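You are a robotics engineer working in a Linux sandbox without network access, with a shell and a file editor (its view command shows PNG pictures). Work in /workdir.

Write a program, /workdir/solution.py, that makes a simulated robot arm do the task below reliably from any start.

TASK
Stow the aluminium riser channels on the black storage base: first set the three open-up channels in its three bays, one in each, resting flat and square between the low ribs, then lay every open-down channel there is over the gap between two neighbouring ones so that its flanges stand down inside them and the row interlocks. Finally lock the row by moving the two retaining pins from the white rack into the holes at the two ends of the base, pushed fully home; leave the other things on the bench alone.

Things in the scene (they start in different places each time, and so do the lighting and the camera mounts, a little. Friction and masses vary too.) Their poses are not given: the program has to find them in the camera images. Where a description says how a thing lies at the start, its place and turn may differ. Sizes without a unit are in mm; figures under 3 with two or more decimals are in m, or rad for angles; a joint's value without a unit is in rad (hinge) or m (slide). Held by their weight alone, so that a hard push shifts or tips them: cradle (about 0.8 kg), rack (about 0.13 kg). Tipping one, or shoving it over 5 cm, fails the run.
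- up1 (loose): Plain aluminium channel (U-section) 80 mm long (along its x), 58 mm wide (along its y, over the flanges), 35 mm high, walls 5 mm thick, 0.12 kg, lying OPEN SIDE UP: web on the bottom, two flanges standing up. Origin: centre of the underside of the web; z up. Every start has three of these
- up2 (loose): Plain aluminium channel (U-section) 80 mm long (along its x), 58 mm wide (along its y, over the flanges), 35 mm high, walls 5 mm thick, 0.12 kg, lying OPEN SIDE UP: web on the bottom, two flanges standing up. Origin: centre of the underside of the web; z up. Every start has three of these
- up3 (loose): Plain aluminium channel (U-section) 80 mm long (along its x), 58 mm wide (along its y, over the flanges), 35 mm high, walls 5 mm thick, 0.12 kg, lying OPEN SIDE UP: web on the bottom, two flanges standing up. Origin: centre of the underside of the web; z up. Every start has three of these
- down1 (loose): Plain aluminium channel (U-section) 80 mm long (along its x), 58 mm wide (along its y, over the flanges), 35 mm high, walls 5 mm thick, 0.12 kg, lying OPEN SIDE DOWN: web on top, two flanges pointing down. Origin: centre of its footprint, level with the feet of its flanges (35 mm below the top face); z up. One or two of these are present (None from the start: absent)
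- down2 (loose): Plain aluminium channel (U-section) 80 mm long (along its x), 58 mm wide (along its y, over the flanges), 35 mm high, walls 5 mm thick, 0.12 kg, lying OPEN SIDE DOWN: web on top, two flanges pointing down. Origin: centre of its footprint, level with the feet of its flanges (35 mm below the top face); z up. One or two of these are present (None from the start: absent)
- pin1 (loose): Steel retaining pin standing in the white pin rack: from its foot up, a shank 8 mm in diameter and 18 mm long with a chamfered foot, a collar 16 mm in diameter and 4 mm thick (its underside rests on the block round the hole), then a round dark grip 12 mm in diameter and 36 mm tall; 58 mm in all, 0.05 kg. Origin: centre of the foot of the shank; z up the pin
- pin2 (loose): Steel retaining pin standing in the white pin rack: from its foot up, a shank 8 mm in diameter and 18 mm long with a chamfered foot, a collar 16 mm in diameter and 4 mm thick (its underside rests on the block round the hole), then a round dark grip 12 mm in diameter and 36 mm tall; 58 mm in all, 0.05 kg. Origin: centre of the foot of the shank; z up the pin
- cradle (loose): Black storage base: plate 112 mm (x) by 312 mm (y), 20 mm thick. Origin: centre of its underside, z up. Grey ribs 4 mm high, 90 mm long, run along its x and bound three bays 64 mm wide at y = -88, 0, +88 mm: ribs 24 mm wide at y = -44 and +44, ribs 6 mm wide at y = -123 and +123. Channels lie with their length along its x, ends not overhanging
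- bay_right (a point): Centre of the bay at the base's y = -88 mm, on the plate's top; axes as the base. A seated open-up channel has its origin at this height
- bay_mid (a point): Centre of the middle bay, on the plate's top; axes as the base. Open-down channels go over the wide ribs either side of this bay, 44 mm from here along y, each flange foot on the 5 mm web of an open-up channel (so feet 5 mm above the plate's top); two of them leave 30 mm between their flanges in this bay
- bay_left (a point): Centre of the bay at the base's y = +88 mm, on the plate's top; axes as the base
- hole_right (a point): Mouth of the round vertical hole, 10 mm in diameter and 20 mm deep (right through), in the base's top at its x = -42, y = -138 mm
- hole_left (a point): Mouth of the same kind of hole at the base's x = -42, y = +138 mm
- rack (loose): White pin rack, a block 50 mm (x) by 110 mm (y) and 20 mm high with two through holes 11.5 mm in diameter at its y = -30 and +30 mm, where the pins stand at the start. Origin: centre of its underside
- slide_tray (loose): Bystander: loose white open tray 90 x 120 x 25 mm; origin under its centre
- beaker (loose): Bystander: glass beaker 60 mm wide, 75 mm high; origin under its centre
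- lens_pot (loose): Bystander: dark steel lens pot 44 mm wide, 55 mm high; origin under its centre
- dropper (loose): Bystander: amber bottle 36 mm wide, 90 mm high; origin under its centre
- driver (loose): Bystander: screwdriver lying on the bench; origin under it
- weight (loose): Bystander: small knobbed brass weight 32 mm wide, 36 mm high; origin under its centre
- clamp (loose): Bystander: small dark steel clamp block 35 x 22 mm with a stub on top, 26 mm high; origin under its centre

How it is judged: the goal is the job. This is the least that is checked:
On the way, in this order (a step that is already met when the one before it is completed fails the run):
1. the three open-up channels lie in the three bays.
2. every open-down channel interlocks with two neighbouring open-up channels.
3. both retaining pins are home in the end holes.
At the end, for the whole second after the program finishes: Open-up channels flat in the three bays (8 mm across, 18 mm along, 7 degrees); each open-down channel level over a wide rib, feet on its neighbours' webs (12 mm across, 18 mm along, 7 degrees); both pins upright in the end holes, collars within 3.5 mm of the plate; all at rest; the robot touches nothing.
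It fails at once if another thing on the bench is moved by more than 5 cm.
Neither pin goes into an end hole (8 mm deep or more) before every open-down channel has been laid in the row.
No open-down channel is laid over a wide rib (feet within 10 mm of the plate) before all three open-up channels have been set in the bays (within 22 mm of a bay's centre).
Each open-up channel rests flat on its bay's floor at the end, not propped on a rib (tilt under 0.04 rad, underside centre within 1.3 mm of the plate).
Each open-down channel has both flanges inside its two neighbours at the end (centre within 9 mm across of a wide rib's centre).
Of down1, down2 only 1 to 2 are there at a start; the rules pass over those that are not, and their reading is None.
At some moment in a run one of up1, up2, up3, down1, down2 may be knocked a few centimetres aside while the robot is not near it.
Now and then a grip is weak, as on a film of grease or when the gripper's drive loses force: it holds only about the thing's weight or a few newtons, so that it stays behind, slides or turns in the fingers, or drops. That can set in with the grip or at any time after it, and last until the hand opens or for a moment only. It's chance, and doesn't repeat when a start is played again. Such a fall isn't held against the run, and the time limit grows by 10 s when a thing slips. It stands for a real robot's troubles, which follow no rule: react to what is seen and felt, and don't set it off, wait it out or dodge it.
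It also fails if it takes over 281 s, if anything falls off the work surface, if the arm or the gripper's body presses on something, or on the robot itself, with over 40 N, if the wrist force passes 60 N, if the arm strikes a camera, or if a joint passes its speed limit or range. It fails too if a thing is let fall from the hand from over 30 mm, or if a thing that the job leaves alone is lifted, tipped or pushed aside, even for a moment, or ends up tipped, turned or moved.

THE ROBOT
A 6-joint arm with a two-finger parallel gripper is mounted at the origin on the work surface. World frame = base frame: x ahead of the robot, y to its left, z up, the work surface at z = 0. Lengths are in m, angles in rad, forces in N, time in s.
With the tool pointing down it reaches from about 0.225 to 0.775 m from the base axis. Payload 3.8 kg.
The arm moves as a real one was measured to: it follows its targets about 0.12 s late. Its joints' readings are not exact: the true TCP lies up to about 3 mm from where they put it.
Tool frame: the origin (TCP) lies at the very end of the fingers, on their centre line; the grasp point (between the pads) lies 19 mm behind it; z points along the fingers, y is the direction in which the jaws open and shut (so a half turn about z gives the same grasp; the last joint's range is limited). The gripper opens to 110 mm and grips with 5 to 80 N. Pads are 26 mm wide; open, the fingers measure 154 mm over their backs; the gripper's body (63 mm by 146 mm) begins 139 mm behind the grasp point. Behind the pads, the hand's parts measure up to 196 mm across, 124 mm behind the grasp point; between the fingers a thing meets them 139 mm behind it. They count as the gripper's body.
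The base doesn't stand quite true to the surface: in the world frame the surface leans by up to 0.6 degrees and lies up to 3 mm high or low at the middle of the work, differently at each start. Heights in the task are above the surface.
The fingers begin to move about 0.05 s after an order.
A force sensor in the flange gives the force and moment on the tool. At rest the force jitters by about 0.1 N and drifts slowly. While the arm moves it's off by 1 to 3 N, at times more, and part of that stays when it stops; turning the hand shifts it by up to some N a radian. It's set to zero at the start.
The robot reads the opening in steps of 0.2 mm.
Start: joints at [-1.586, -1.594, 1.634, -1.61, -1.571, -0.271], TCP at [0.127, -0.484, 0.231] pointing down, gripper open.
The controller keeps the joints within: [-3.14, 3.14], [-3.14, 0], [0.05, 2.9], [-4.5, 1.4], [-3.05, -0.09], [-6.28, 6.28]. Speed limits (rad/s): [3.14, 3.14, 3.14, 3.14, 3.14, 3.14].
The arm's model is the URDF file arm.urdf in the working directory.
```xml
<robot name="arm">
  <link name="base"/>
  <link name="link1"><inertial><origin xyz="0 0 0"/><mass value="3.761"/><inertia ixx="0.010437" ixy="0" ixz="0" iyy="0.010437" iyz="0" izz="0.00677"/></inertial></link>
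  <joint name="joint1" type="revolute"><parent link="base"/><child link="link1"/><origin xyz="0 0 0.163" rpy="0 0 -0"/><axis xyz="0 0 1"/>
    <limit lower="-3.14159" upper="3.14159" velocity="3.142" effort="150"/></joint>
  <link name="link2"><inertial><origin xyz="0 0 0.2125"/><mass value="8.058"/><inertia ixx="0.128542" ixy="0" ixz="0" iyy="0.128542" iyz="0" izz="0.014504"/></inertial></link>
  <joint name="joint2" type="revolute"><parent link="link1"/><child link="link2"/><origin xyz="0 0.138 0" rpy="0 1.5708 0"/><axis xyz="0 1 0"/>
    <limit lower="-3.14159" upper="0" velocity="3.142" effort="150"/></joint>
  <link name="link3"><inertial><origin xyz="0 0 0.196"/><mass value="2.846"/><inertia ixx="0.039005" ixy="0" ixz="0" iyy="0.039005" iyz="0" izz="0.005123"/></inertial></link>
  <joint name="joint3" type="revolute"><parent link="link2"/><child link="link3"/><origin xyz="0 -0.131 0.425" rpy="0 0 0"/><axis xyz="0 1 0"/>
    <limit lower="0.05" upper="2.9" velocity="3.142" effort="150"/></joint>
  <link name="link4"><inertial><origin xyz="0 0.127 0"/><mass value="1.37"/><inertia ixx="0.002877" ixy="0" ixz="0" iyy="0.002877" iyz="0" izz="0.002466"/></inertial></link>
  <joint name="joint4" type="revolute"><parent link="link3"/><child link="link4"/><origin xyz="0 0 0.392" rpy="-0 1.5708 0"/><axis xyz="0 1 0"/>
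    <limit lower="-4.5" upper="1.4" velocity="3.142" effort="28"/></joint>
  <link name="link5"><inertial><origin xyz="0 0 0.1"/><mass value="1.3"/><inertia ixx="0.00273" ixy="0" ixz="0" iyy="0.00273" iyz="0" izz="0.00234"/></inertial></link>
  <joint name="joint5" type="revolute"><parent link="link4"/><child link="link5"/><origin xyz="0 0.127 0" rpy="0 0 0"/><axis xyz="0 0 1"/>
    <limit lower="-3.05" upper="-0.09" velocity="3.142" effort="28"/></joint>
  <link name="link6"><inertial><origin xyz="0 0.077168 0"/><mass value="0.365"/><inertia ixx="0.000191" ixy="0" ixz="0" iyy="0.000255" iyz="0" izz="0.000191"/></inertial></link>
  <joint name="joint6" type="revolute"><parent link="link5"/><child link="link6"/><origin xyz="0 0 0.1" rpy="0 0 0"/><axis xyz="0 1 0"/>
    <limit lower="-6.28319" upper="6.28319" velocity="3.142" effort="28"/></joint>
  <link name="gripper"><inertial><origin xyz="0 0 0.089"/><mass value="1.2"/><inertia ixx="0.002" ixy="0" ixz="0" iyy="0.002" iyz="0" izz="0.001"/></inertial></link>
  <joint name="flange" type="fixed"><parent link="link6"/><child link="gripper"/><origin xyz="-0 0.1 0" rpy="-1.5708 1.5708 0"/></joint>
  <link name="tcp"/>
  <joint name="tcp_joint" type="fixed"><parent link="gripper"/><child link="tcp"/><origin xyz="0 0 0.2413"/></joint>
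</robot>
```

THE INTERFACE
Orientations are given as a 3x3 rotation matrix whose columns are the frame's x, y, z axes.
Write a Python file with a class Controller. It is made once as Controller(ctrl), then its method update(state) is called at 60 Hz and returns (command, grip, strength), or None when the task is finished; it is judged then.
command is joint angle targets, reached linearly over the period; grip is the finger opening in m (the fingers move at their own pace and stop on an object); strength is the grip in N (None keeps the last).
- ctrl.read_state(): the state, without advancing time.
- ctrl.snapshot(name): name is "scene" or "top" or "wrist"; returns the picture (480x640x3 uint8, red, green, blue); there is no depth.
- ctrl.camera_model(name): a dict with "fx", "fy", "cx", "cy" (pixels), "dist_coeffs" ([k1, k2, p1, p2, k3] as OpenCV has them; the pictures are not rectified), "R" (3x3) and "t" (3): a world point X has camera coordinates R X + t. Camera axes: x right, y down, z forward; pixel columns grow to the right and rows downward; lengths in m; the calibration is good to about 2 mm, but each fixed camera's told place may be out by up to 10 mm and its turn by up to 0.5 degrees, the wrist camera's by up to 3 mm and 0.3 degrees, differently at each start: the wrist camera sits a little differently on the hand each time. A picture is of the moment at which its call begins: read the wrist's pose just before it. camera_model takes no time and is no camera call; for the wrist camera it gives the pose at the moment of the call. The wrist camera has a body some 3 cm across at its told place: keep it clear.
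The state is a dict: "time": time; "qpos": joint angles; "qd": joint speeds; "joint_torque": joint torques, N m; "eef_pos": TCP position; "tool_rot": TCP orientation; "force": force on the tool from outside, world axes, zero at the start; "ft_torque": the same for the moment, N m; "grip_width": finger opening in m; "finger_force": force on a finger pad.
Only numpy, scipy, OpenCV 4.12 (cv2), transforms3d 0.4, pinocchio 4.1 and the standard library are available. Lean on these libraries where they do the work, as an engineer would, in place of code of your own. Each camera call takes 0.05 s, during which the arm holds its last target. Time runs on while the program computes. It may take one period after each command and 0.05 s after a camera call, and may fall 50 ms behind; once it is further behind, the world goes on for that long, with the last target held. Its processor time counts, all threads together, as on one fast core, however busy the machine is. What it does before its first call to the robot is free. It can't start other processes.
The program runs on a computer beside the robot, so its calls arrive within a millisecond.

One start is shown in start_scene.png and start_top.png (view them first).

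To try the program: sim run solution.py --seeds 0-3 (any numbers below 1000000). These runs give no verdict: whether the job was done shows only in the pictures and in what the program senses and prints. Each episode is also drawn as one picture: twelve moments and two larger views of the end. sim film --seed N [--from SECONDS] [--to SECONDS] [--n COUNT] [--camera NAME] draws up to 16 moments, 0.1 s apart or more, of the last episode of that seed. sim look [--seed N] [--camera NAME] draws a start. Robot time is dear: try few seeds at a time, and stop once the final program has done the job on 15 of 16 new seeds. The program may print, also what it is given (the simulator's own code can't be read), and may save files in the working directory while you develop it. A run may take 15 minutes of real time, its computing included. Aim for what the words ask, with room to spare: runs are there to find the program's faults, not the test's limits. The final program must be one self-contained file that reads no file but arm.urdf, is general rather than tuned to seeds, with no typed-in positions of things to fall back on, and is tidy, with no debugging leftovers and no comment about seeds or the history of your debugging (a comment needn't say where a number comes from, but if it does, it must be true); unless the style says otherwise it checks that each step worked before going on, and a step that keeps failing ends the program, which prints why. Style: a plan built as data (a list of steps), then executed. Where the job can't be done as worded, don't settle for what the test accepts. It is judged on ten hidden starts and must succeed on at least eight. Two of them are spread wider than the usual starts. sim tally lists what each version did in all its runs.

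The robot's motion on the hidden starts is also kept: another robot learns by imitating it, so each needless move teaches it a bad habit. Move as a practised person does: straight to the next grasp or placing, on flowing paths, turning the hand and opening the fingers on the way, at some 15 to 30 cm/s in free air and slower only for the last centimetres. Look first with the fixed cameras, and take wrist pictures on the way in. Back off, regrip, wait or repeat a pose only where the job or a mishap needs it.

```bash
cd /workdir; ls -la; sim --help; nproc; python3 -V
```

View /workdir/start_scene.png

View /workdir/start_top.png

```text
total 824
drwxr-xr-x  3 agent agent   4096 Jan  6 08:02 .
drwxr-xr-x 23 root  root    4096 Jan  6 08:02 ..
-rw-r--r--  1 agent agent   2853 Jan  1  1970 arm.urdf
drwxr-xr-x  2 agent agent   4096 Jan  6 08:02 pics
-rw-r--r--  1 agent agent 422531 Jan  1  1970 start_scene.png
-rw-r--r--  1 agent agent 399519 Jan  1  1970 start_top.png
usage: sim [-h] {run,look,film,tally} ...

positional arguments:
  {run,look,film,tally}

options:
  -h, --help            show this help message and exit
4
Python 3.13.15
```

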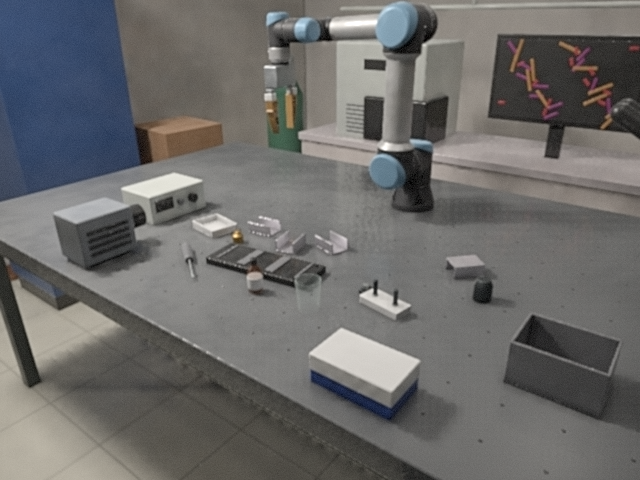

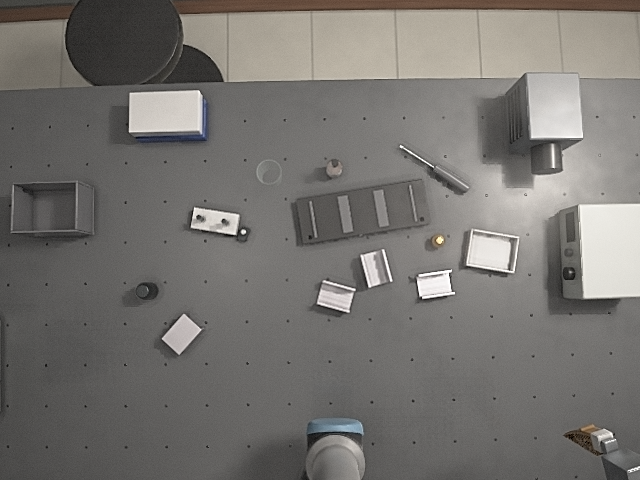

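```bash
cd /workdir; sim run --help; sim look --help; sim film --help; sim tally --help; ls pics; for s in 0 1 2 3; do sim look --seed $s --camera top; done; sim look --seed 0 --camera wrist; python3 -c "import cv2,scipy,pinocchio,matplotlib"
```

```text
usage: sim run [-h] [--seeds SEEDS] [--film] program

positional arguments:
  program

options:
  -h, --help     show this help message and exit
  --seeds SEEDS
  --film
usage: sim look [-h] [--seed SEED] [--camera CAMERA]

options:
  -h, --help       show this help message and exit
  --seed SEED
  --camera CAMERA
usage: sim film [-h] [--seed SEED] [--from START] [--to STOP] [--n N]
                [--camera CAMERA]

options:
  -h, --help       show this help message and exit
  --seed SEED
  --from START
  --to STOP
  --n N
  --camera CAMERA
usage: sim tally [-h] [program]

positional arguments:
  program

options:
  -h, --help  show this help message and exit
picture: /workdir/pics/look_1.png
picture: /workdir/pics/look_2.png
picture: /workdir/pics/look_3.png
picture: /workdir/pics/look_4.png
picture: /workdir/pics/look_5.png
Traceback (most recent call last):
  File "<string>", line 1, in <module>
    import cv2,scipy,pinocchio,matplotlib
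ModuleNotFoundError: No module named 'matplotlib'
```

View /workdir/pics/look_1.png

View /workdir/pics/look_2.png

View /workdir/pics/look_3.png

View /workdir/pics/look_4.png

View /workdir/pics/look_5.png

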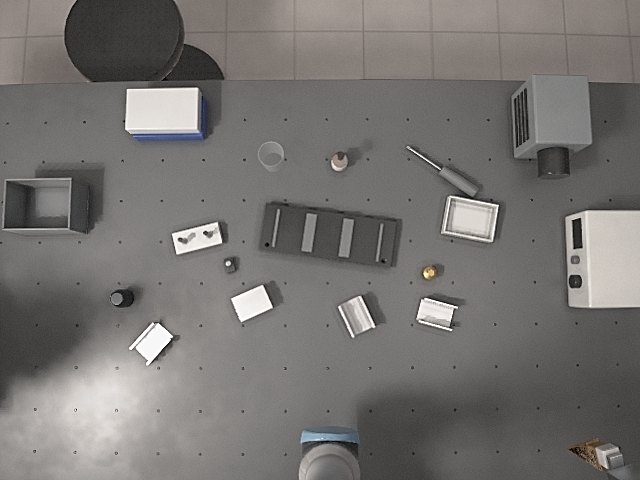

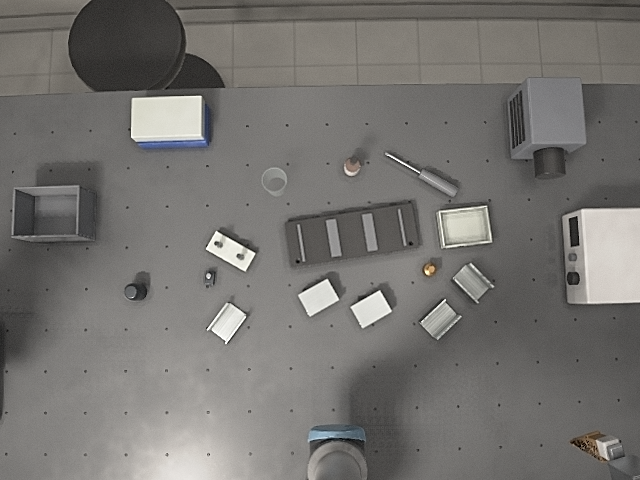

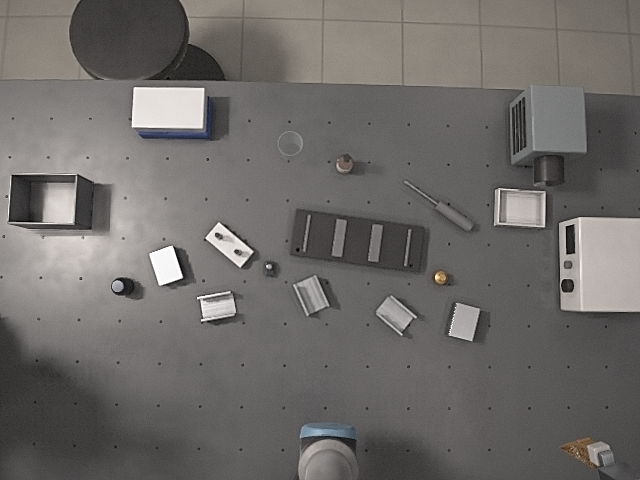

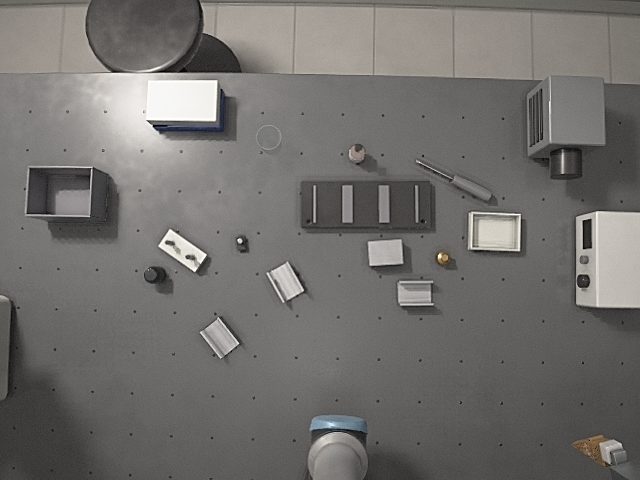

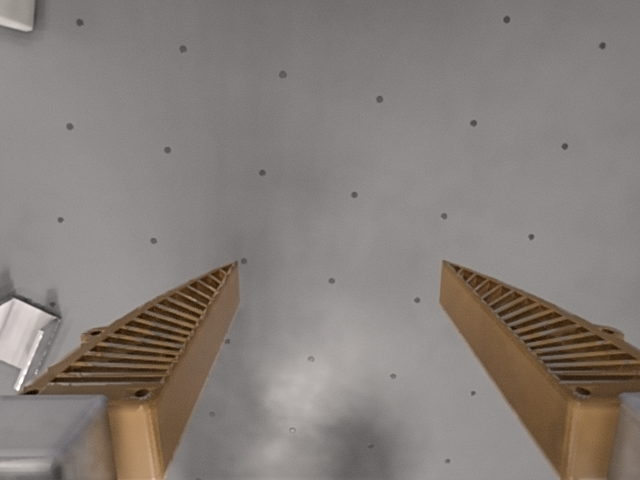

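```bash
cd /workdir; mkdir -p data; cat > probe.py <<'E'
import numpy as np, pickle, time, os
class Controller:
    def __init__(s,c):
        s.c=c
        d={'st':c.read_state()}
        for n in ('top','scene','wrist'):
            d[n+'_m']=c.camera_model(n); d[n]=c.snapshot(n)
        k=len(os.listdir('/workdir/data'))
        pickle.dump(d,open(f'/workdir/data/s{time.time():.3f}.pkl','wb'))
        np.set_printoptions(precision=4,suppress=True)
        print(d['st'])
        for n in ('top','scene','wrist'):
            m=d[n+'_m'];print(n,m, -np.array(m['R']).T@m['t'])
        st=d['st'];m=d['wrist_m'];R=np.array(m['R']);T=np.array(st['tool_rot'])
        print(T.T@R.T, T.T@(-R.T@m['t']-st['eef_pos']))
    def update(s,st): return None
E
time sim run probe.py --seeds 0-1; ls data pics
```

```text
seed 0: ran (1.45 s)
  peaks (forces smoothed over 0.04 s; joint_speed as a share of its limit): {'wrist_N': 0.04, 'joint_speed': 0.0}
  printed:
    {'time': 0.0, 'qpos': array([-1.5863, -1.5943,  1.6339, -1.6103, -1.5708, -0.2714]), 'qd': array([ 0.0009, -0.0007, -0.002 , -0.001 , -0.0015,  0.0001]), 'joint_torque': array([ -0.0646, -23.1514, -24.5762,  -2.8422,  -0.0151,   0.008 ]), 'eef_pos': array([ 0.1265, -0.4837,  0.2311]), 'tool_rot': array([[-0.2531,  0.9674, -0.    ],
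           [ 0.9674,  0.2531,  0.    ],
           [ 0.    ,  0.    , -1.    ]]), 'force': array([0., 0., 0.]), 'ft_torque': array([-0.0001, -0.001 ,  0.0006]), 'finger_force': 0.0, 'grip_width': 0.11044000000000001}
    top {'fx': 495.8763303161544, 'fy': 495.8763303161544, 'cx': 321.045982728146, 'cy': 250.99574482733874, 'dist_coeffs': array([-0.0608,  0.    ,  0.    ,  0.    ,  0.    ]), 'R': array([[-0.0102, -0.9999, -0.0037],
           [-0.9971,  0.0104, -0.0751],
           [ 0.0751,  0.003 , -0.9972]]), 't': array([0.021 , 0.5811, 1.1468])} [0.4936 0.0115 1.1872]
    scene {'fx': 502.32409488458364, 'fy': 502.32409488458364, 'cx': 322.4385956291648, 'cy': 242.27083313827941, 'dist_coeffs': array([-0.0104,  0.    ,  0.    ,  0.    ,  0.    ]), 'R': array([[-0.6232,  0.7819,  0.0162],
           [ 0.344 ,  0.2926, -0.8922],
           [-0.7023, -0.5505, -0.4513]]), 't': array([ 0.3237, -0.1639,  1.7535])} [1.4897 0.7602 0.6399]
    wrist {'fx': 426.73935080129223, 'fy': 426.73935080129223, 'cx': 318.41945854576664, 'cy': 233.43759578222316, 'dist_coeffs': array([0.0027, 0.    , 0.    , 0.    , 0.    ]), 'R': array([[-0.9674, -0.2532,  0.0006],
           [-0.2454,  0.9382,  0.2441],
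           [-0.0623,  0.236 , -0.9698]]), 't': array([0.0095, 0.4535, 0.5804])} [ 0.1567 -0.56    0.4521]
    [[-0.0001  0.9698  0.244 ]
     [-1.      0.     -0.0006]
     [-0.0006 -0.244   0.9698]] [-0.0814  0.0099 -0.2211]
seed 1: ran (1.45 s)
  peaks (forces smoothed over 0.04 s; joint_speed as a share of its limit): {'wrist_N': 0.03, 'joint_speed': 0.0}
  printed:
    {'time': 0.0, 'qpos': array([-1.5863, -1.5943,  1.6338, -1.6103, -1.5708, -0.2713]), 'qd': array([-0.0003,  0.0006, -0.0011, -0.0013,  0.0031,  0.0014]), 'joint_torque': array([  0.2315, -23.4448, -24.5432,  -2.8226,   0.0281,   0.0188]), 'eef_pos': array([ 0.1265, -0.4837,  0.2311]), 'tool_rot': array([[-0.253 ,  0.9675,  0.    ],
           [ 0.9675,  0.253 , -0.    ],
           [-0.    ,  0.    , -1.    ]]), 'force': array([0., 0., 0.]), 'ft_torque': array([0.0112, 0.0075, 0.0042]), 'finger_force': 0.0, 'grip_width': 0.11044000000000001}
    top {'fx': 495.8763303161544, 'fy': 495.8763303161544, 'cx': 321.045982728146, 'cy': 250.99574482733874, 'dist_coeffs': array([-0.0608,  0.    ,  0.    ,  0.    ,  0.    ]), 'R': array([[-0.02  , -0.9998, -0.0043],
           [-0.9968,  0.0203, -0.0771],
           [ 0.0772,  0.0028, -0.997 ]]), 't': array([0.0457, 0.5715, 1.1623])} [0.4809 0.0309 1.2031]
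    scene {'fx': 502.32409488458364, 'fy': 502.32409488458364, 'cx': 322.4385956291648, 'cy': 242.27083313827941, 'dist_coeffs': array([-0.0104,  0.    ,  0.    ,  0.    ,  0.    ]), 'R': array([[-0.6087,  0.7933,  0.0132],
           [ 0.3339,  0.2712, -0.9028],
           [-0.7197, -0.5451, -0.4299]]), 't': array([ 0.3146, -0.1759,  1.7349])} [1.4989 0.7438 0.5829]
    wrist {'fx': 426.73935080129223, 'fy': 426.73935080129223, 'cx': 318.41945854576664, 'cy': 233.43759578222316, 'dist_coeffs': array([0.0027, 0.    , 0.    , 0.    , 0.    ]), 'R': array([[-0.9674, -0.2532,  0.0006],
           [-0.2454,  0.9382,  0.2441],
           [-0.0623,  0.236 , -0.9698]]), 't': array([0.0095, 0.4535, 0.5804])} [ 0.1567 -0.56    0.4521]
    [[-0.0002  0.9698  0.2441]
     [-1.     -0.     -0.0006]
     [-0.0006 -0.2441  0.9698]] [-0.0814  0.0099 -0.221 ]
2 run
data:
s1799222615.763.pkl
s1799222615.831.pkl

pics:
look_1.png
look_2.png
look_3.png
look_4.png
look_5.png

real	0m4.231s
user	0m0.040s
sys	0m0.020s
```

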